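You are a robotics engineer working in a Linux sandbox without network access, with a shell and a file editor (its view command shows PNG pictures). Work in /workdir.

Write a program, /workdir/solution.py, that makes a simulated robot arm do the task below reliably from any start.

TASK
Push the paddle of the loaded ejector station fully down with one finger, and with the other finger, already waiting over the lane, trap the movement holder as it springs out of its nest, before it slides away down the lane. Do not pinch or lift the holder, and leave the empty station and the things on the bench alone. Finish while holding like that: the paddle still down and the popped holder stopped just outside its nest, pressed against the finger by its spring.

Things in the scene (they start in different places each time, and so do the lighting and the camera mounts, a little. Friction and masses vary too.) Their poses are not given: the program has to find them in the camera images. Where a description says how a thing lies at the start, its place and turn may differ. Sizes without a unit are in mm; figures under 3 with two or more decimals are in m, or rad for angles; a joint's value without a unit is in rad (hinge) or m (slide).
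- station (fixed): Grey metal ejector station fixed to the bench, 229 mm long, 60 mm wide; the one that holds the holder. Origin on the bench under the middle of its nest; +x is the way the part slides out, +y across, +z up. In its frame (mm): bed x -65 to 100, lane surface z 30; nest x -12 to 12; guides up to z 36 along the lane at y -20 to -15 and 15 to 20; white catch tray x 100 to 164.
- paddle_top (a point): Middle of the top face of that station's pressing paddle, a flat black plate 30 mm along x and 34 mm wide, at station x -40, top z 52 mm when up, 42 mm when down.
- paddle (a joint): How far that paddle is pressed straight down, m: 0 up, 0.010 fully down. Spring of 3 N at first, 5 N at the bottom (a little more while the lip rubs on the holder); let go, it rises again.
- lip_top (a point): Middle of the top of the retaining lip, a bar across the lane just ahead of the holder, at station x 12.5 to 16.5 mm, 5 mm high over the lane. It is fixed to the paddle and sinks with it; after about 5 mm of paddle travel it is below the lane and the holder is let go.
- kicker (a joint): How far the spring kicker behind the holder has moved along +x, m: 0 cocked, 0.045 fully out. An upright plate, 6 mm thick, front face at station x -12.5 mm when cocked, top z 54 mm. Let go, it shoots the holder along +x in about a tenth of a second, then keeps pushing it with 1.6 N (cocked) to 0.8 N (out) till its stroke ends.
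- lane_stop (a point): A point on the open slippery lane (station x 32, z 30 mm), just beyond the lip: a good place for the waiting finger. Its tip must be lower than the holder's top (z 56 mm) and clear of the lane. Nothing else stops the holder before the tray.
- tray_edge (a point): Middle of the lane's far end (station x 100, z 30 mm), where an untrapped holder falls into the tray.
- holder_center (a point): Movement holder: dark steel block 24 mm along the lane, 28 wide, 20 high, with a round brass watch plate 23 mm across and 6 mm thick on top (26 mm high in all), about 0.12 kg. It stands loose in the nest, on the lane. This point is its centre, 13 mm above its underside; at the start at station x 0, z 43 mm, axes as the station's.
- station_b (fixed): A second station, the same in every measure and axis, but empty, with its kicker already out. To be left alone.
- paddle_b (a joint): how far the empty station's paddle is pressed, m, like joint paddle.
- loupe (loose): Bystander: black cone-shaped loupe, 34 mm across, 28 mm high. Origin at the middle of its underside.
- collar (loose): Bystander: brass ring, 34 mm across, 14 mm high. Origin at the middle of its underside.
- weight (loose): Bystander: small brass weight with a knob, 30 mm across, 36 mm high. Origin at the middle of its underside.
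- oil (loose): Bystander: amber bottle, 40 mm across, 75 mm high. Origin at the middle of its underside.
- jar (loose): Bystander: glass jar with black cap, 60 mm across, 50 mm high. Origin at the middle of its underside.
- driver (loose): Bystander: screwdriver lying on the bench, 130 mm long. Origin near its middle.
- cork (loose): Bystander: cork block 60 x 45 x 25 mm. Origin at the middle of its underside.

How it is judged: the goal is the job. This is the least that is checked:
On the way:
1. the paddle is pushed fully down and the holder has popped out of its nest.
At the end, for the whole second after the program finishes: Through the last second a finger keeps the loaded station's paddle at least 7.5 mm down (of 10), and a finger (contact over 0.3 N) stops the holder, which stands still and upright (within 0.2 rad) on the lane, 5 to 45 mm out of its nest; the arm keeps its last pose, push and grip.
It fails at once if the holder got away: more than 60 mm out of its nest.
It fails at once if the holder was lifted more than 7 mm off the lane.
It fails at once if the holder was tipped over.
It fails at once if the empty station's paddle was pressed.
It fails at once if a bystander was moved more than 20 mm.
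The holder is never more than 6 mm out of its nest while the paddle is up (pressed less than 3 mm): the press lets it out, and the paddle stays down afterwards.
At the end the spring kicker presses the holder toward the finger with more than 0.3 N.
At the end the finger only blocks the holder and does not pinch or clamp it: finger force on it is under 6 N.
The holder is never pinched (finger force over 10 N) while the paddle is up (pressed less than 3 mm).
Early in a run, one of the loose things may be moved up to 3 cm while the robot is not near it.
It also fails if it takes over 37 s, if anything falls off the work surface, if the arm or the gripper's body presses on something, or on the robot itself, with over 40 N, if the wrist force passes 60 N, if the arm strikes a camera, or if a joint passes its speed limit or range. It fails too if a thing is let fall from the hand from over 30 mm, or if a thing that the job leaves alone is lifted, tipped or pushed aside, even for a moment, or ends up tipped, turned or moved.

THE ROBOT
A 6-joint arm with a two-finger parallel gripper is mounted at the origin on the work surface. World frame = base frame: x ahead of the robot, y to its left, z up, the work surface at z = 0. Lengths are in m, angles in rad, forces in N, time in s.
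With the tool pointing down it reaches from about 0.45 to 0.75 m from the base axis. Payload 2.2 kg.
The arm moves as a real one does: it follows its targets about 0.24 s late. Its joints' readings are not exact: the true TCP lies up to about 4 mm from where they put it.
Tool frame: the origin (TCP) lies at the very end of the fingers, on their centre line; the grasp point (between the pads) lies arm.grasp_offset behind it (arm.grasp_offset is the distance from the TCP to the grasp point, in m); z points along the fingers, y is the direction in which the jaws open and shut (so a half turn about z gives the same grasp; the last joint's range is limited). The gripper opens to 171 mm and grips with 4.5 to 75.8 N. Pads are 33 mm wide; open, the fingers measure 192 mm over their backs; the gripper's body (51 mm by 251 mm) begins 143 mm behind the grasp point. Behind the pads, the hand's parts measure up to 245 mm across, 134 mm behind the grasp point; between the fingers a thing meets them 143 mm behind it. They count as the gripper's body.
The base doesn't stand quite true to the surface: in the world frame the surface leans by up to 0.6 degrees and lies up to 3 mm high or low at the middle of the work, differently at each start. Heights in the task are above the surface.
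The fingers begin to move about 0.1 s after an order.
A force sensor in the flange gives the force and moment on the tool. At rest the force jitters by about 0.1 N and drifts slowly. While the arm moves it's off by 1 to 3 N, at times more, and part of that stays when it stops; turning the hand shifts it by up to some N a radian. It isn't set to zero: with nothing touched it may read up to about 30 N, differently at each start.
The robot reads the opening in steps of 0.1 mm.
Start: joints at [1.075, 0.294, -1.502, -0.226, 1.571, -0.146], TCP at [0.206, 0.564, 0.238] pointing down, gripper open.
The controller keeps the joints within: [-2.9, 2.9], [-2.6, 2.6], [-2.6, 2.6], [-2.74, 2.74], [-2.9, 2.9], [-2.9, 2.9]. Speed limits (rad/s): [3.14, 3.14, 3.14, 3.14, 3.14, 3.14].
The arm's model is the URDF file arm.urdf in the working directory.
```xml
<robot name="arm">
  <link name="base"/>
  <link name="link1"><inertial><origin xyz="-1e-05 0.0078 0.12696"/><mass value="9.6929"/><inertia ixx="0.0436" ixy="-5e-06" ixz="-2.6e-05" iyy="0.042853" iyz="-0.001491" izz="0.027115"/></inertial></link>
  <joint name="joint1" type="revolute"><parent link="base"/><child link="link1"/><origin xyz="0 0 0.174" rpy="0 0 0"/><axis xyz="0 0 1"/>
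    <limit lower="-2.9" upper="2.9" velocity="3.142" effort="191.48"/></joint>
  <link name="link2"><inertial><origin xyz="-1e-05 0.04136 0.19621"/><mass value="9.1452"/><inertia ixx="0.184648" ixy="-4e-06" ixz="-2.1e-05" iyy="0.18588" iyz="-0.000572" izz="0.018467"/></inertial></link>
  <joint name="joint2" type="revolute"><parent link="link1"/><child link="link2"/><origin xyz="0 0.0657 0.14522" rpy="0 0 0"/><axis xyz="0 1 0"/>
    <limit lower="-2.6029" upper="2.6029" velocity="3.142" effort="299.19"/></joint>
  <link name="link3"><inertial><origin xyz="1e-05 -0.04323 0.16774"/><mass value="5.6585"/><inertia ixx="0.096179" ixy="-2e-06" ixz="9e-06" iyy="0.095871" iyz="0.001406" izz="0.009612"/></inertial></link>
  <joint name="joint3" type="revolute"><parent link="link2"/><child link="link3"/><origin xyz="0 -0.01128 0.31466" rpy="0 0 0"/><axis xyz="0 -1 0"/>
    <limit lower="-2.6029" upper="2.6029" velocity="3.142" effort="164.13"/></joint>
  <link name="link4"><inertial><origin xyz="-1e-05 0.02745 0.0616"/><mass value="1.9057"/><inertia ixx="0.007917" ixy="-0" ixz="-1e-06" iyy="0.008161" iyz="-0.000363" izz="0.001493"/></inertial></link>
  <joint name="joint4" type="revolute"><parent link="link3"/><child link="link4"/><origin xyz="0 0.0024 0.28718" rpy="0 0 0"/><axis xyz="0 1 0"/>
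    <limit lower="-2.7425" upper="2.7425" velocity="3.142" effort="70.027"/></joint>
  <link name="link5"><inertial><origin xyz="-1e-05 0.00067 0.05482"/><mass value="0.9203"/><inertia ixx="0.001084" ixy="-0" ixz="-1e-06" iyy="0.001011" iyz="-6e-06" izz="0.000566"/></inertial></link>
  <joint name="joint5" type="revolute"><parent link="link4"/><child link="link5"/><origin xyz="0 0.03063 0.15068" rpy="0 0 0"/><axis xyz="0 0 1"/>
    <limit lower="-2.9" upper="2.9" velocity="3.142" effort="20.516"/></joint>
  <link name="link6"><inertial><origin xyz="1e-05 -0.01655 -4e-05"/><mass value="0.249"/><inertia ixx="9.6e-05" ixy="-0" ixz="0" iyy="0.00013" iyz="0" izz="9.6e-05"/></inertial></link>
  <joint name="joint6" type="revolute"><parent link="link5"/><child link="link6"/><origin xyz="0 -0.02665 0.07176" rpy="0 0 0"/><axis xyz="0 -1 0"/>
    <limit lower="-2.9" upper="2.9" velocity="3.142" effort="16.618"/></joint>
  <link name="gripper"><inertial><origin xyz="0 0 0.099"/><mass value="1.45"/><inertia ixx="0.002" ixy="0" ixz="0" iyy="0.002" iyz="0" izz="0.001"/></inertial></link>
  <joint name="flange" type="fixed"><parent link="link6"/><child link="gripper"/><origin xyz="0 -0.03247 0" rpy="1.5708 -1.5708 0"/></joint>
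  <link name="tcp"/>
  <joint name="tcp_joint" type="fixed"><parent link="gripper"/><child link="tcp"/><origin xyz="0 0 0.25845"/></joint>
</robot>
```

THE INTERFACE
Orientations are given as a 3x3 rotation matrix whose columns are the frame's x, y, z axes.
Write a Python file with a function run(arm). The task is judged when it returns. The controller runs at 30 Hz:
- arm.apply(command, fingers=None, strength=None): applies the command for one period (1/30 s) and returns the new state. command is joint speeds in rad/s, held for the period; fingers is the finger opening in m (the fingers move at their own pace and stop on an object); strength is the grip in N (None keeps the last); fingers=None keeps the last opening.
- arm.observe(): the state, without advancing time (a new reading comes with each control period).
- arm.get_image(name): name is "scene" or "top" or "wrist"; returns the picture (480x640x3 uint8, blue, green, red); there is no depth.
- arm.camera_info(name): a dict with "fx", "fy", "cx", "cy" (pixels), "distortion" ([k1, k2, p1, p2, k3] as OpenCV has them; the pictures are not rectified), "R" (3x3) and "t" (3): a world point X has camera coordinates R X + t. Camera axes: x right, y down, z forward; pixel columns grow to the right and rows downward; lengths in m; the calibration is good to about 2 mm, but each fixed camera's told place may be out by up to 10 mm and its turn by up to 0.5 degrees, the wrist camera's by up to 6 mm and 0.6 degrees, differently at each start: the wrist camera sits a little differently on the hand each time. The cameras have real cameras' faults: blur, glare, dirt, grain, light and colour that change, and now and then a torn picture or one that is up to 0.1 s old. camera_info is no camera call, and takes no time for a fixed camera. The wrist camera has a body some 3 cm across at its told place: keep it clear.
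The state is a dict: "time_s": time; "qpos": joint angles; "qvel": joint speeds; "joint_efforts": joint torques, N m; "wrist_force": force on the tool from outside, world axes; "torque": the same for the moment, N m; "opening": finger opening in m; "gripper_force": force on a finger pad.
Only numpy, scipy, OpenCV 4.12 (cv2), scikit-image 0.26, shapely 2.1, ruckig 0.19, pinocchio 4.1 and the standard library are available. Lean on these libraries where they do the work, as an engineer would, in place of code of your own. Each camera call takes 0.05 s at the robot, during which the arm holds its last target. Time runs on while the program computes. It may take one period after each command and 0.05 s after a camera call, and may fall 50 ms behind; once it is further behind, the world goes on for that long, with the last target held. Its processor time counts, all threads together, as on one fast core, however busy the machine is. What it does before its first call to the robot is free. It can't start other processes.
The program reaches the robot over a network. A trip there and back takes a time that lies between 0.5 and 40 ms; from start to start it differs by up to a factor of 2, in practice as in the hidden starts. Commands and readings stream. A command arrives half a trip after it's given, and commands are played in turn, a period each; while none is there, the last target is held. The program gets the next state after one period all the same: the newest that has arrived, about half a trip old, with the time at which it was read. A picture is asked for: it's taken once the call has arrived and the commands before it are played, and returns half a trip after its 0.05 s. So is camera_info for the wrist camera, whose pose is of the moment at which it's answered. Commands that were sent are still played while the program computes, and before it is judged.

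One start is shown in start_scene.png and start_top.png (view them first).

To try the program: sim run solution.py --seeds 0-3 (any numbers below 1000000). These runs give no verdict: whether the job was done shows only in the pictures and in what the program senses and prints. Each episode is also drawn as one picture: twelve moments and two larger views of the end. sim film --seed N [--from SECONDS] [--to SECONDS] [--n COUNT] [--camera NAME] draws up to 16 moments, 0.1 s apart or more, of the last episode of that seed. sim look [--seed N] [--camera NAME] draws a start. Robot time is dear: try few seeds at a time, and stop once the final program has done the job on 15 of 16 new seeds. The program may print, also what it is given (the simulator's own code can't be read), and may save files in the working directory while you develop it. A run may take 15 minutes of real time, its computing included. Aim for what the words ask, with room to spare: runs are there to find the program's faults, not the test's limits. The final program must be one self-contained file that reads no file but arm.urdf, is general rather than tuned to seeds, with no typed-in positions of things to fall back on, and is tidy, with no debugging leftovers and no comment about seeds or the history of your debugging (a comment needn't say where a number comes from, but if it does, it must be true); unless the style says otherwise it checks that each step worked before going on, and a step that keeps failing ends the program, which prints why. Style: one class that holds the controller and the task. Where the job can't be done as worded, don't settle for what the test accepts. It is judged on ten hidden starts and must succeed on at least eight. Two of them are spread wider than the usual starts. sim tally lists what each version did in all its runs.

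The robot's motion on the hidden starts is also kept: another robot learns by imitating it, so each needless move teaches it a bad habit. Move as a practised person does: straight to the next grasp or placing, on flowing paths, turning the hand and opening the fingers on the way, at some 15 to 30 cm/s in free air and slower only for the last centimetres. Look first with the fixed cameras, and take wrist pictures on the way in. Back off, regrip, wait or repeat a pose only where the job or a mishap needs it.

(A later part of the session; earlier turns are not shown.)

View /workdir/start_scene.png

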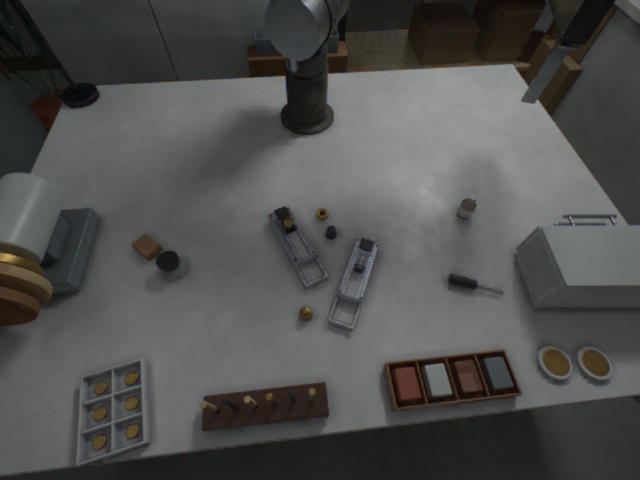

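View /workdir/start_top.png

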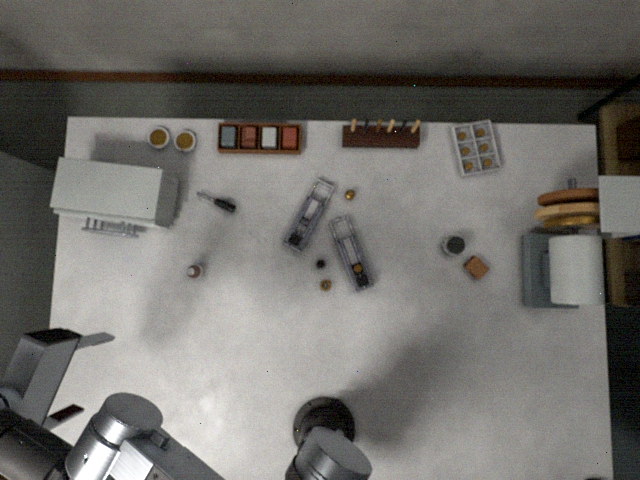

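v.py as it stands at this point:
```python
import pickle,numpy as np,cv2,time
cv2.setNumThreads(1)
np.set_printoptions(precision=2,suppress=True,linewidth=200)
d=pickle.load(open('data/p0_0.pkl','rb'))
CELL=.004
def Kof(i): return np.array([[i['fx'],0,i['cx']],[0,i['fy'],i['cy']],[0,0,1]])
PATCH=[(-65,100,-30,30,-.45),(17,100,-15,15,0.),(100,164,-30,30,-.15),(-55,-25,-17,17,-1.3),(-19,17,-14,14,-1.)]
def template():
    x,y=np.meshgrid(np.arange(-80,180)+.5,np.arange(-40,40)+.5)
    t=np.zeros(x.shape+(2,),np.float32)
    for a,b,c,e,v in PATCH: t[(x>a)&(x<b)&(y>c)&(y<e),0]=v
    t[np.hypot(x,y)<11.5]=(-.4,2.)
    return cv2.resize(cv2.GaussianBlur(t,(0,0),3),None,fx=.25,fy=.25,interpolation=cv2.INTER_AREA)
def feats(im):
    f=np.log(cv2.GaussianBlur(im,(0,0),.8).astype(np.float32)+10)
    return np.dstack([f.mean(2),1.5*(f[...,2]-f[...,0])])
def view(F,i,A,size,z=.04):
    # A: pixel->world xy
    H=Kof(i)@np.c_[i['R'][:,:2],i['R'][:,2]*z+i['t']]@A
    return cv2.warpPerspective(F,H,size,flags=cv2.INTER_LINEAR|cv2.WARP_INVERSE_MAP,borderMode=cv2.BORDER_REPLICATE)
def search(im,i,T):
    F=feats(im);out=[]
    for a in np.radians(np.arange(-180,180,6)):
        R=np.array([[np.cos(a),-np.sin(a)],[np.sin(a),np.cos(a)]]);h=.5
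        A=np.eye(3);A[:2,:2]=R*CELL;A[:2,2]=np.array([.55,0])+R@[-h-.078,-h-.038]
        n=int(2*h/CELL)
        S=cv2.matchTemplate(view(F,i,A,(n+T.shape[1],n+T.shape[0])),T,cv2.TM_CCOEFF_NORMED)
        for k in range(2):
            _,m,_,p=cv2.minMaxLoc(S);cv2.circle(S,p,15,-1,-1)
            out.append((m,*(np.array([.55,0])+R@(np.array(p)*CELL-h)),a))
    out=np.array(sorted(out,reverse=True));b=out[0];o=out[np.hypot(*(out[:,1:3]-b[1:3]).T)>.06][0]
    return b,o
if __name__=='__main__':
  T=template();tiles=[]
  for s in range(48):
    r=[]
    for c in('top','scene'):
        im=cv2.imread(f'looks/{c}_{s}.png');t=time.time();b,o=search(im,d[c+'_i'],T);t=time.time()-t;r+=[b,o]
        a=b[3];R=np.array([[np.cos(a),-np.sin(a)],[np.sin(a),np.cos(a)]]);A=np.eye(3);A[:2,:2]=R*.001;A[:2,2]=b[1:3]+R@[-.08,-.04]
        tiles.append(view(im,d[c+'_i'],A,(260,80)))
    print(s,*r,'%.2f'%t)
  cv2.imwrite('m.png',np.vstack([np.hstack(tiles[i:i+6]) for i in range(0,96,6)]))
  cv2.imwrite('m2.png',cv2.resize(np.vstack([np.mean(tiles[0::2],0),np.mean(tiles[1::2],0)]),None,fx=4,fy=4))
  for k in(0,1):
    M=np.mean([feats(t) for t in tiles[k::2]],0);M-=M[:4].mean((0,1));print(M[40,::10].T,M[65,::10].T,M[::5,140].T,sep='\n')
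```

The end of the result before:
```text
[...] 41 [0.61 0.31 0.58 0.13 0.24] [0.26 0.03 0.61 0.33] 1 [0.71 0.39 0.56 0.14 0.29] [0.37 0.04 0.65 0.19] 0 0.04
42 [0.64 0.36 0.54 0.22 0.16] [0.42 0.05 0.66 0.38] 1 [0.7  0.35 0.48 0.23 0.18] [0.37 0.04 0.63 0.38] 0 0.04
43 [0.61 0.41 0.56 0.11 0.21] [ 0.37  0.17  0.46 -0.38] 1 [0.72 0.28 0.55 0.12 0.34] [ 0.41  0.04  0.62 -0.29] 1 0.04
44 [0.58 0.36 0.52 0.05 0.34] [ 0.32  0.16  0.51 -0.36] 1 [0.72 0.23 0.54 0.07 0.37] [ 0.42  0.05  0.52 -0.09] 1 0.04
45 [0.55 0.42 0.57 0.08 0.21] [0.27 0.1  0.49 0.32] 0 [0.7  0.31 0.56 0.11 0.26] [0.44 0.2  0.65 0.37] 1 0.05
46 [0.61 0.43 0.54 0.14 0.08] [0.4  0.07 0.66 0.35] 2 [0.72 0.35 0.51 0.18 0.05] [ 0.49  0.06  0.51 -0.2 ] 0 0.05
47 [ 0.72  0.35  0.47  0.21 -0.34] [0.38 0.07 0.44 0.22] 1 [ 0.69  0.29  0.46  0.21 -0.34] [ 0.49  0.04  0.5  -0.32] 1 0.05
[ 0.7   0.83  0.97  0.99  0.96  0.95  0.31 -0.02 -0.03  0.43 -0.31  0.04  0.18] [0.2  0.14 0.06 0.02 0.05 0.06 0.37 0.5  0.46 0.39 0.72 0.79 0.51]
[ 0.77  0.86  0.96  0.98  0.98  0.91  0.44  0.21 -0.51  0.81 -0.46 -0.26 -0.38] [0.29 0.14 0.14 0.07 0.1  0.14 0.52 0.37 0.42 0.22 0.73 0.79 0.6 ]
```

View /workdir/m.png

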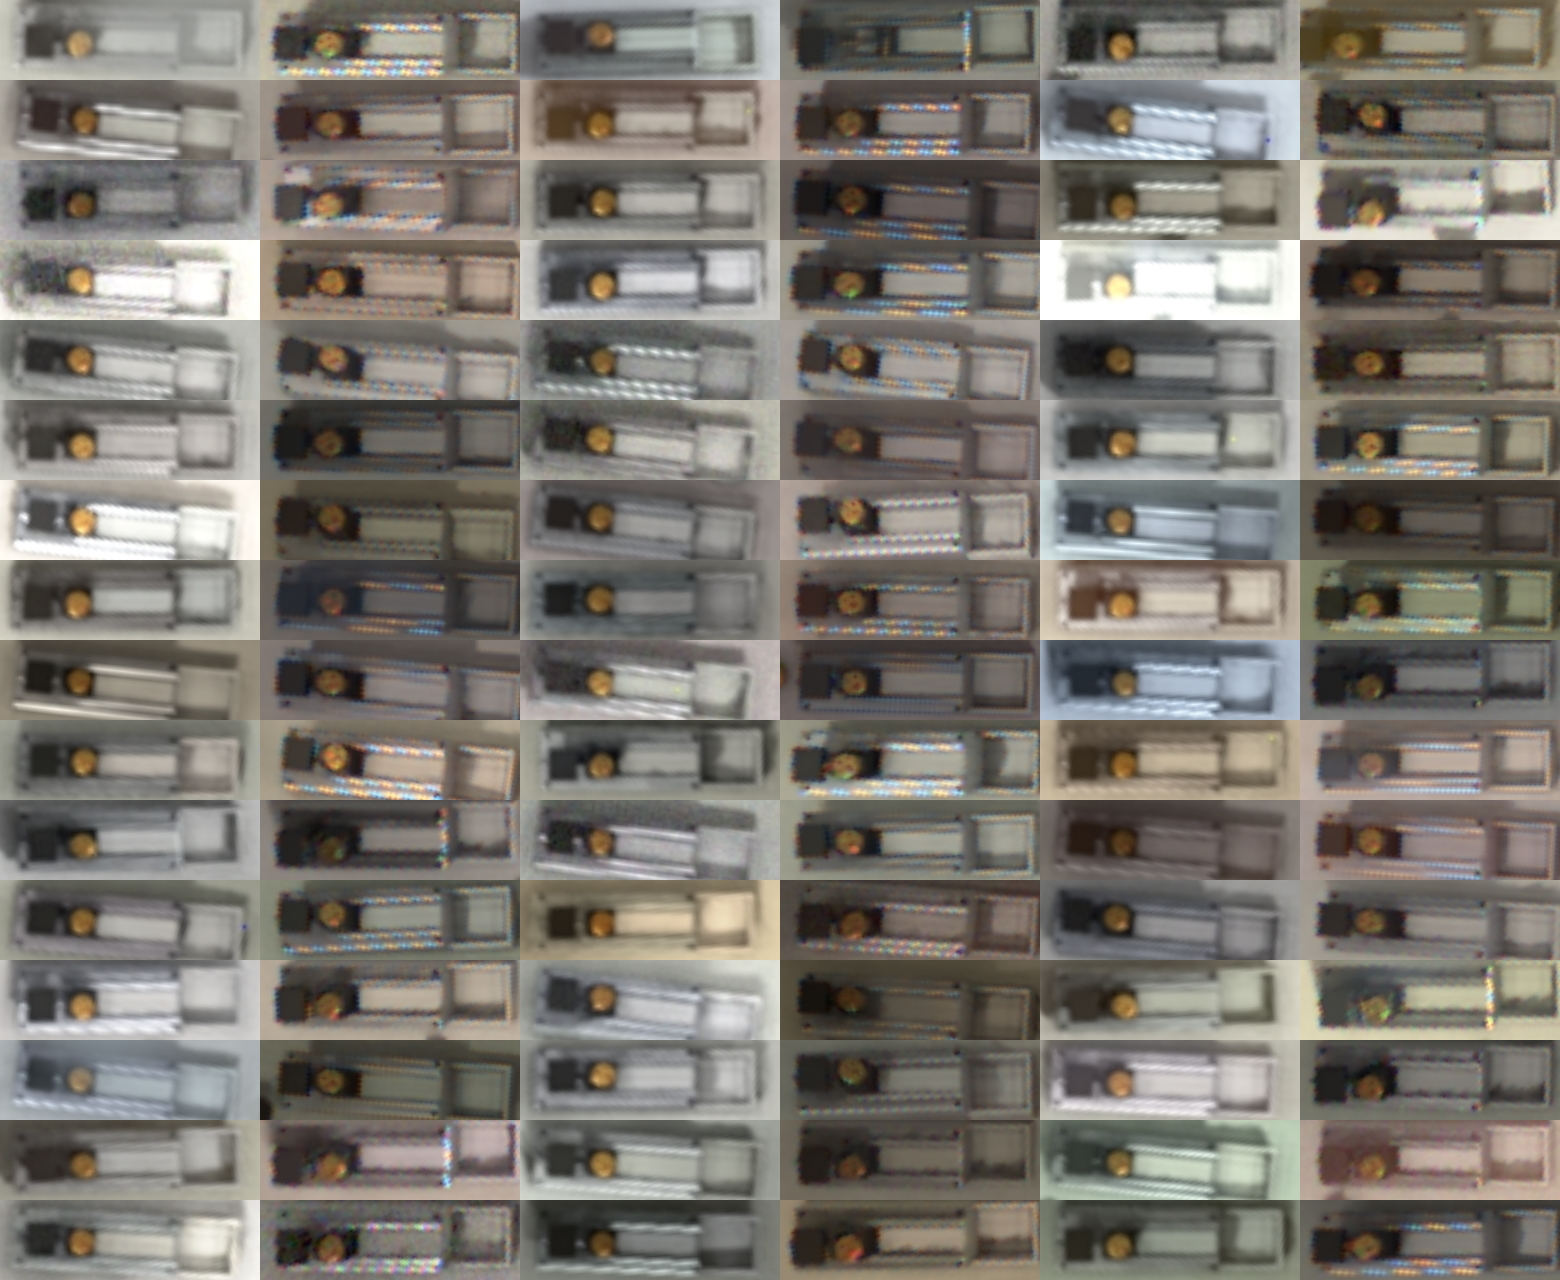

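```bash
cd /workdir; cat > solution.py <<'E'
"""Press the loaded ejector's paddle with one finger and trap its holder with the other.

The fixed cameras find the loaded station. The hand glides there with its jaws along the
lane, corrects its aim from wrist pictures while it sinks, and presses until the wrist
force shows the paddle's end stop. The same stroke lowers the other finger into the lane.

A station pose is (x, y, z, yaw): the middle of the brass plate's top with the holder in
its nest, and the heading of the lane. A hand pose is (x, y, yaw, tilt) plus a height.
"""
from collections import deque

import cv2
import numpy as np
import pinocchio as pin
import ruckig
from skimage.feature import peak_local_max

DT = 1 / 30
START_JOINTS = np.array([1.075, 0.294, -1.502, -0.226, 1.571, -0.146])

# Station, m.
PLATE_TOP = 0.056
PADDLE_UP = 0.052
PADDLE_DOWN = 0.042
# Edges as (from, to, height) in mm in the station's frame. Along a shaded edge the left
# side is the darker one; along a plain edge either side may be.
SHADED_EDGES = [
    ((22, 15), (96, 15), 30), ((96, -15), (22, -15), 30), ((17, -12), (17, 12), 33),  # lane
    ((-27, 17), (-53, 17), 52), ((-55, 15), (-55, -15), 52), ((-53, -17), (-27, -17), 52),  # paddle
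]
PLAIN_EDGES = [
    ((-60, 30), (96, 30), 30), ((-60, -30), (96, -30), 30),  # bed
    ((100, -26), (100, 26), 30), ((-65, -26), (-65, 26), 30),
    ((104, 30), (160, 30), 20), ((104, -30), (160, -30), 20), ((164, -26), (164, 26), 20),  # tray
]
EDGE_POINTS = 10
SEARCH_CENTRE, SEARCH_HALF = (0.56, 0.0), (0.26, 0.50)  # the bench within the arm's reach
MIN_MATCH = 0.4

# Hand.
PAD_WIDTH = 0.033
OPENING = 0.064
TCP_ALONG_LANE = -0.003  # one tip on the paddle's middle, the other 29 mm down the lane
TILT = 0.035  # sets the waiting tip 2 mm lower, so that it meets the holder near mid-height
PRESS_TIP_RISE = TILT * OPENING / 2
STRENGTH = 40.0

# Motion.
CRUISE_SPEED = 0.27
SINK_SPEED = 0.11
PRESS_SPEED = 0.014
GLIDE_HEIGHT = 0.17  # where the glide turns downward, well above the tallest bystander
CHECK_HEIGHT = 0.085  # the hand goes no lower until its aim is confirmed
STOP_FORCE = 8.0  # more than the paddle's spring gives


class Failure(Exception):
    """A step of the task did not work."""


class Ejector:
    """The arm's controller and the task."""

    def __init__(self, arm):
        cv2.setNumThreads(1)
        self.arm = arm
        self.model = pin.buildModelFromUrdf("arm.urdf")
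        self.data = self.model.createData()
        self.tcp = self.model.getFrameId("tcp")
        self.edges = self.edge_points([(np.r_[a, z] / 1e3, np.r_[b, z] / 1e3)
                                       for a, b, z in SHADED_EDGES + PLAIN_EDGES])

        # The servos start out aiming at START_JOINTS, though the readings may lie a little off.
        self.q = START_JOINTS.copy()
        hand = self.forward(self.q)
        heading = np.arctan2(hand.rotation[1, 1], hand.rotation[0, 1])
        self.level_otg, self.level = self.generator(
            [*hand.translation[:2], heading, 0], [CRUISE_SPEED] * 2 + [1.2, 0.3],
            [0.5, 0.5, 2.5, 1], [2.5, 2.5, 12, 5])
        self.height_otg, self.height = self.generator([hand.translation[2]], [SINK_SPEED], [0.4], [3])
        self.level_done = self.height_done = True

        self.station = None
        self.wrist = None  # lens, and the camera's pose on the hand
        self.states = deque([arm.observe()], maxlen=30)

    # ------------------------------------------------------------------ control

    @staticmethod
    def generator(position, speed, acceleration, jerk):
        """An online trajectory generator and its input, at rest at the given position."""
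        plan = ruckig.InputParameter(len(position))
        plan.current_position = plan.target_position = position
        plan.max_velocity, plan.max_acceleration, plan.max_jerk = speed, acceleration, jerk
        plan.synchronization = ruckig.Synchronization.Phase
        return ruckig.Ruckig(len(position), DT), plan

    @staticmethod
    def advance(otg, plan):
        """Moves a plan on by one period; True once it has reached its target."""
        output = ruckig.OutputParameter(plan.degrees_of_freedom)
        otg.reset()
        result = otg.update(plan, output)
        output.pass_to_input(plan)
        return result == ruckig.Result.Finished

    def forward(self, q):
        pin.framesForwardKinematics(self.model, self.data, q)
        return self.data.oMf[self.tcp].copy()

    def inverse(self, position, rotation):
        q = self.q
        for _ in range(3):
            hand = self.forward(q)
            error = np.r_[position - hand.translation, pin.log3(rotation @ hand.rotation.T)]
            jacobian = pin.computeFrameJacobian(self.model, self.data, q, self.tcp, pin.LOCAL_WORLD_ALIGNED)
            q = q + np.linalg.solve(jacobian, error)
        if np.abs(q - self.q).max() > 2.8 * DT or np.any(np.abs(q) > self.model.upperPositionLimit - 0.02):
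            raise Failure("the path leaves the arm's range")
        return q

    def step(self):
        """Plays one period of the level and the vertical plan."""
        self.level_done = self.advance(self.level_otg, self.level)
        self.height_done = self.advance(self.height_otg, self.height)
        x, y, yaw, tilt = self.level.current_position
        rotation = pin.rpy.rpyToMatrix(0, tilt, yaw) @ np.array([[0, 1, 0], [1, 0, 0], [0, 0, -1.0]])
        q = self.inverse(np.array([x, y, self.height.current_position[0]]), rotation)
        self.states.append(self.arm.apply((q - self.q) / DT, fingers=OPENING, strength=STRENGTH))
        self.q = q

    def wait(self, seconds):
        for _ in range(round(seconds / DT)):
            self.step()

    def aim(self):
        """Sends the hand over the station, jaws along the lane."""
        x, y, _, yaw = self.station
        half_turns = round((yaw - self.level.current_position[2]) / np.pi)
        self.level.target_position = [x + TCP_ALONG_LANE * np.cos(yaw), y + TCP_ALONG_LANE * np.sin(yaw),
                                      yaw - half_turns * np.pi, TILT * (-1) ** half_turns]
        self.level_done = False

    def head_for(self, height, speed, end_speed=0.0):
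        self.height.target_position = [height]
        self.height.target_velocity = [end_speed]
        self.height.max_velocity = [speed]
        self.height_done = False

    def way_left(self):
        return np.subtract(self.level.target_position, self.level.current_position)[:2]

    def hand_at(self, time):
        """The hand's pose at a recent moment, by the joint readings."""
        times = [s["time_s"] for s in self.states]
        joints = np.array([s["qpos"] for s in self.states])
        return self.forward(np.array([np.interp(time, times, joint) for joint in joints.T]))

    def lift_force(self, samples):
        return np.mean([s["wrist_force"][2] for s in list(self.states)[-samples:]])

    # ------------------------------------------------------------------- vision

    @staticmethod
    def lens(info):
        """The camera matrix, and the maps that take the distortion out of a picture."""
        matrix = np.array([[info["fx"], 0, info["cx"]], [0, info["fy"], info["cy"]], [0, 0, 1]])
        return matrix, cv2.initUndistortRectifyMap(matrix, np.asarray(info["distortion"]), None, matrix,
                                                   (640, 480), cv2.CV_16SC2)

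    @staticmethod
    def view(image, lens, world_to_camera):
        """A rectified picture as log brightness and yellowness, with its projection matrix."""
        matrix, maps = lens
        logs = cv2.log(cv2.remap(image, *maps, cv2.INTER_LINEAR, borderMode=cv2.BORDER_REPLICATE)
                       .astype(np.float32) + 15)
        blue, green, red = cv2.split(logs)
        return {"light": cv2.GaussianBlur((blue + green + red) / 3, (0, 0), 0.7), "yellow": red - blue,
                "projection": matrix @ world_to_camera.homogeneous[:3],
                "eye": world_to_camera.inverse().translation}

    @staticmethod
    def edge_points(lines):
        return np.array([np.linspace(a, b, EDGE_POINTS) for a, b in lines])

    @staticmethod
    def grid(*axes):
        return np.stack(np.meshgrid(*axes), -1).reshape(-1, len(axes))

    @staticmethod
    def contrast(view, dark, bright):
        """For each guess and edge, from -1 to 1, how surely the one row of points is the darker."""
        def light(points):
            projection = view["projection"]
            pixels = points.reshape(len(points), -1, 3) @ projection[:, :3].T + projection[:, 3]
            pixels = (pixels[..., :2] / pixels[..., 2:]).astype(np.float32)
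            return cv2.remap(view["light"], pixels, None, cv2.INTER_LINEAR, borderMode=cv2.BORDER_REPLICATE)
        return np.tanh((light(bright) - light(dark)) / 0.12).reshape(len(dark), -1, EDGE_POINTS).mean(2)

    def best_pose(self, view, poses, margin):
        """Of the given station poses, the one whose edges show best, and its match from 0 to 1."""
        left = np.cross([0, 0, 1], self.edges[:, -1] - self.edges[:, 0])
        left *= margin / np.linalg.norm(left, axis=1, keepdims=True)
        cos, sin = np.cos(poses[:, 3:]), np.sin(poses[:, 3:])
        sides = []
        for side in (left, -left):
            x, y, z = (self.edges + side[:, None]).reshape(-1, 3).T
            sides.append(np.stack([poses[:, :1] + cos * x - sin * y, poses[:, 1:2] + sin * x + cos * y,
                                   poses[:, 2:3] + z - PLATE_TOP], -1))
        edges = self.contrast(view, *sides)
        plain = slice(len(SHADED_EDGES), None)
        edges[:, plain] = 0.7 * np.abs(edges[:, plain])
        match = edges.mean(1)
        return poses[match.argmax()], match.max()

    @staticmethod
    def brass_spots(view, centre, half, height, cell, count):
        """Yellow spots of the plate's size in a level window, each with a weight from 0 to 1."""
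        corner = np.subtract(centre, half)
        cell_to_world = np.array([[cell, 0, corner[0]], [0, cell, corner[1]], [0, 0, height], [0, 0, 1]])
        size = tuple(round(2 * h / cell) for h in half)
        plan = cv2.warpPerspective(view["yellow"], view["projection"] @ cell_to_world, size,
                                   flags=cv2.INTER_LINEAR | cv2.WARP_INVERSE_MAP,
                                   borderMode=cv2.BORDER_REPLICATE)
        spots = cv2.GaussianBlur(plan, (0, 0), 0.006 / cell) - cv2.GaussianBlur(plan, (0, 0), 0.014 / cell)
        peaks = peak_local_max(spots, round(0.015 / cell), threshold_abs=0.06, num_peaks=count)
        return [(np.r_[corner + cell * peak[::-1], height], min(1.0, spots[tuple(peak)] / 0.2))
                for peak in peaks]

    def sightings(self, name):
        """Possible loaded stations in a fixed camera's picture, as (pose, match)."""
        info = self.arm.camera_info(name)
        view = self.view(self.arm.get_image(name), self.lens(info), pin.SE3(info["R"], info["t"]))
        turns = self.grid([0], [0], [0], np.radians(np.arange(-180, 180, 3.0)))
        shifts = [-0.002, 0, 0.002]
        nudges = self.grid(shifts, shifts, [0], np.radians([-3, -1.5, 0, 1.5, 3]))
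        found = []
        for spot, weight in self.brass_spots(view, SEARCH_CENTRE, SEARCH_HALF, PLATE_TOP, 0.002, 20):
            pose, _ = self.best_pose(view, np.r_[spot, 0] + turns, 0.004)
            pose, match = self.best_pose(view, pose + nudges, 0.003)
            found.append((pose, match * weight))
        return found

    def wrist_view(self):
        """A wrist picture, placed where the hand was when it was taken."""
        image = self.arm.get_image("wrist")
        self.states.append(self.arm.observe())
        lens, hand_to_camera = self.wrist
        return self.view(image, lens, hand_to_camera * self.hand_at(self.states[-1]["time_s"] - 0.05).inverse())

    def measure_station(self):
        """The station's pose from one wrist picture, or None if it doesn't show."""
        view = self.wrist_view()
        best, best_match = None, MIN_MATCH
        for spot, weight in self.brass_spots(view, self.station[:2], (0.06, 0.06), self.station[2], 0.001, 2):
            sight = (spot - view["eye"]) / (spot - view["eye"])[2]
            pose = np.r_[spot, self.station[3]]
            for rises, turns, margin in ((np.arange(-15, 16, 3), np.arange(-10, 11), 0.002),
                                         (np.arange(-3, 4), np.arange(-1, 1.1, 0.25), 0.0012)):
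                rise, turn = self.grid(rises / 1e3, np.radians(turns)).T
                pose, match = self.best_pose(view, pose + np.c_[np.outer(rise, sight), turn], margin)
            if match * weight > best_match:
                best, best_match = pose, match * weight
        print("wrist", best, best_match)
        return best

    # --------------------------------------------------------------------- task

    def calibrate_wrist_camera(self):
        """Corrects the camera's told place on the hand by where the open pads' corners show."""
        info = self.arm.camera_info("wrist")
        state = self.arm.observe()
        lens = self.lens(info)
        told = pin.SE3(info["R"], info["t"]) * self.forward(state["qpos"])
        lines, outward = [], []
        for y in (-state["opening"] / 2, state["opening"] / 2):
            corner = np.array([-PAD_WIDTH / 2, y, 0])
            lines += [(corner + [0.003, 0, 0], corner + [0.030, 0, 0]),
                      (corner - [0, 0, 0.004], corner - [0, 0, 0.035])]
            outward += [[0, -np.sign(y), 0], [-1, 0, 0]]
        points, outward = self.edge_points(lines), np.array(outward, float)[:, None]
        for _ in range(3):
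            view = self.view(self.arm.get_image("wrist"), lens, told)
            shift = np.zeros(3)
            for reach, margin in ((0.010, 0.002), (0.0025, 0.0007)):
                shifts = shift + self.grid(*[np.linspace(-reach, reach, 11)] * 3)
                placed = points + shifts[:, None, None]
                match = self.contrast(view, placed - margin * outward, placed + margin * outward).mean(1)
                shift = shifts[match >= match.max() - 0.02].mean(0)
            print("pads", shift, match.max())
            if match.max() > 0.6:
                self.wrist = lens, told * pin.SE3(np.eye(3), shift)
                return
        raise Failure("the wrist camera doesn't show the finger pads")

    def find_station(self):
        """Takes the sighting that the two fixed cameras together support best."""
        for _ in range(3):
            top, scene = self.sightings("top"), self.sightings("scene")
            choices = [(match, pose) for pose, match in top + scene]
            for a, match_a in top:
                for b, match_b in scene:
                    gap = np.r_[b[:3] - a[:3], np.angle(np.exp(1j * (b[3] - a[3])))]
                    if np.hypot(*gap[:2]) < 0.04 and abs(gap[3]) < 0.2:
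                        choices.append((match_a + match_b, a + gap * match_b / (match_a + match_b)))
            match, pose = max(choices, key=lambda choice: choice[0], default=(0, None))
            print("fixed", match, pose, max(top, key=lambda c: c[1]), max(scene, key=lambda c: c[1]))
            if match > MIN_MATCH:
                self.station = pose
                return
        raise Failure("the fixed cameras don't show a loaded station")

    def glide(self):
        """Goes straight to the station, sinking on the way and rounding into the descent."""
        self.aim()
        way = self.way_left()
        self.level.max_velocity = [CRUISE_SPEED * np.abs(way).max() / np.hypot(*way)] * 2 + [1.2, 0.3]
        drop = self.height.current_position[0] - GLIDE_HEIGHT
        self.head_for(CHECK_HEIGHT, drop / (np.hypot(*way) / CRUISE_SPEED + 0.3))
        while not self.level_done:
            if np.hypot(*self.way_left()) < 0.02:
                self.head_for(CHECK_HEIGHT, SINK_SPEED)
            self.step()

    def line_up(self):
        """Corrects the aim while sinking, until two wrist pictures agree."""
        previous = None
        for _ in range(8):
            pose = self.measure_station()
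            if pose is not None:
                self.station = pose
                self.aim()
                if previous is not None and np.hypot(*(pose - previous)[:2]) < 0.004:
                    return
                previous = pose
            self.wait(0.25)
        raise Failure("the wrist camera gives no steady view of the loaded station")

    def press(self):
        """Sinks onto the paddle and pushes it to its end stop."""
        top = self.station[2] - PLATE_TOP + PADDLE_UP - PRESS_TIP_RISE
        self.head_for(top + 0.006, SINK_SPEED, -PRESS_SPEED)
        while not self.height_done:
            self.step()
        self.head_for(top - 0.025, PRESS_SPEED)
        self.wait(0.3)
        rest = self.lift_force(8)
        while self.lift_force(1) - rest < STOP_FORCE and not self.height_done:
            self.step()
        self.head_for(self.height.current_position[0], PRESS_SPEED)
        self.wait(2.0)
        self.wrist_view()

    def work(self):
        self.calibrate_wrist_camera()
        self.find_station()
        self.glide()
        self.line_up()
        self.press()


def run(arm):
    try:
        Ejector(arm).work()
    except Failure as failure:
        print("Stopped:", failure)
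E
cat > mkrec.sh <<'E'
cp solution.py rec.py
cat >> rec.py <<'F'

_run=run
class Rec:
    def __init__(s,a): s.a=a;s.log=[];s.pics=[];s.info={};s.grasp_offset=a.grasp_offset
    def observe(s): return s.a.observe()
    def apply(s,c,**k):
        r=s.a.apply(c,**k);s.log.append((np.array(c),r));return r
    def get_image(s,n):
        t=s.a.observe();i=s.a.get_image(n);s.pics.append((n,i,t,s.a.observe()));return i
    def camera_info(s,n):
        s.info[n]=s.a.camera_info(n);return s.info[n]
def run(arm):
    import pickle,os
    np.set_printoptions(precision=4,suppress=True,linewidth=200)
    r=Rec(arm)
    try:_run(r)
    finally:
        f='data/r%d.pkl'%len([x for x in os.listdir('data') if x[0]=='r']);print(f)
        pickle.dump((r.log,r.pics,r.info),open(f,'wb'))
F
E
cat > t.py <<'E'
import pickle,numpy as np,cv2,time,solution as S
np.set_printoptions(precision=4,suppress=True,linewidth=200)
d=pickle.load(open('data/p0_0.pkl','rb'))
class A:
    def observe(s):return d['s']
    def camera_info(s,n):return d[n+'_i']
    def get_image(s,n):return cv2.imread(f'looks/{n}_{k}.png')
tiles=[]
for k in range(48):
    e=S.Ejector(A());t=time.time();e.calibrate_wrist_camera();t=time.time()-t
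    (K,maps),T=e.wrist;im=cv2.remap(A().get_image('wrist'),*maps,1);im=cv2.resize(im,None,fx=2,fy=2)
    for y in(-.0857,.0857):
        for p in([-.0165,y,0],[.0165,y,0],[-.0165,y,-.035]):
            u=K@T.act(np.array(p));cv2.circle(im,tuple(np.int32(u[:2]/u[2]*2+1)),2,(0,255,0),-1)
    tiles.append(np.hstack([im[470:680,290:420],im[470:680,880:1010]]))
print(t)
cv2.imwrite('m.png',np.vstack([np.hstack(tiles[i:i+6]) for i in range(0,48,6)]))
E
python t.py
```

View /workdir/m.png

```text
pads [-0.0018  0.0008 -0.0059] 0.9963358
pads [-0.0012 -0.0044 -0.0052] 0.9980599
pads [-0.0031  0.0008 -0.0028] 0.99735266
pads [ 0.0013 -0.0006 -0.0067] 0.99958324
pads [ 0.0028 -0.0001  0.0001] 0.9960107
pads [ 0.0058  0.0011 -0.0019] 0.99873036
pads [ 0.0007  0.0013 -0.0085] 0.9972955
pads [ 0.0007 -0.0015 -0.0056] 0.9945739
pads [-0.0006 -0.0022 -0.0052] 0.98337054
pads [ 0.0018  0.0024 -0.0055] 0.99907535
pads [-0.0018 -0.0045 -0.0011] 0.9992831
pads [-0.0032  0.0023 -0.0021] 0.9989629
pads [ 0.0029 -0.0014 -0.0079] 0.9989722
pads [ 0.0015  0.0032 -0.0068] 0.99920106
pads [-0.0011  0.0007 -0.0049] 0.9996903
pads [ 0.0011 -0.0062 -0.0079] 0.9990678
pads [-0.0022 -0.001  -0.007 ] 0.9980633
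pads [ 0.0044 -0.0011 -0.0084] 0.99798924
pads [-0.0024  0.0004 -0.0077] 0.9958352
pads [ 0.0004 -0.0037 -0.004 ] 0.99756974
pads [ 0.0009 -0.0004 -0.0064] 0.9992286
pads [ 0.0033  0.0006 -0.0059] 0.9999198
pads [-0.0001  0.0007 -0.0021] 0.99854064
pads [-0.0008  0.0005 -0.0088] 0.9983528
pads [ 0.0064 -0.0051 -0.0026] 0.99619645
pads [-0.0011 -0.0045 -0.0047] 0.99910015
pads [-0.0037 -0.0023 -0.0054] 0.9972598
pads [ 0.0022  0.004  -0.0022] 0.99919176
pads [ 0.0047 -0.0026 -0.0016] 0.996281
pads [-0.0019  0.0002 -0.0072] 0.9959391
pads [-0.0012 -0.0008 -0.0014] 0.9994236
pads [ 0.0042  0.0046 -0.005 ] 0.99466276
pads [ 0.0016 -0.0018 -0.0067] 0.99834967
pads [ 0.0068 -0.0007 -0.0036] 0.9989902
pads [-0.0022 -0.002  -0.0047] 0.99582803
pads [-0.0021  0.0005  0.0002] 0.99389446
pads [ 0.0029  0.0017 -0.0014] 0.9996381
pads [ 0.0006 -0.0014 -0.0003] 0.9992314
pads [-0.0018  0.0006 -0.0055] 0.9984342
pads [ 0.0032  0.0022 -0.0042] 0.99907094
pads [ 0.0006 -0.0046 -0.    ] 0.99810946
pads [ 0.0036  0.0001 -0.0088] 0.99967885
pads [ 0.001  -0.0023 -0.0043] 0.9969345
pads [ 0.0058 -0.0001 -0.0054] 0.9994462
pads [-0.0003 -0.0038 -0.0081] 0.99970293
pads [-0.0016 -0.0001 -0.0023] 0.99791753
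pads [ 0.0057 -0.001  -0.0046] 0.9958153
pads [ 0.0035 -0.0001 -0.0003] 0.99855703
0.017113208770751953
```

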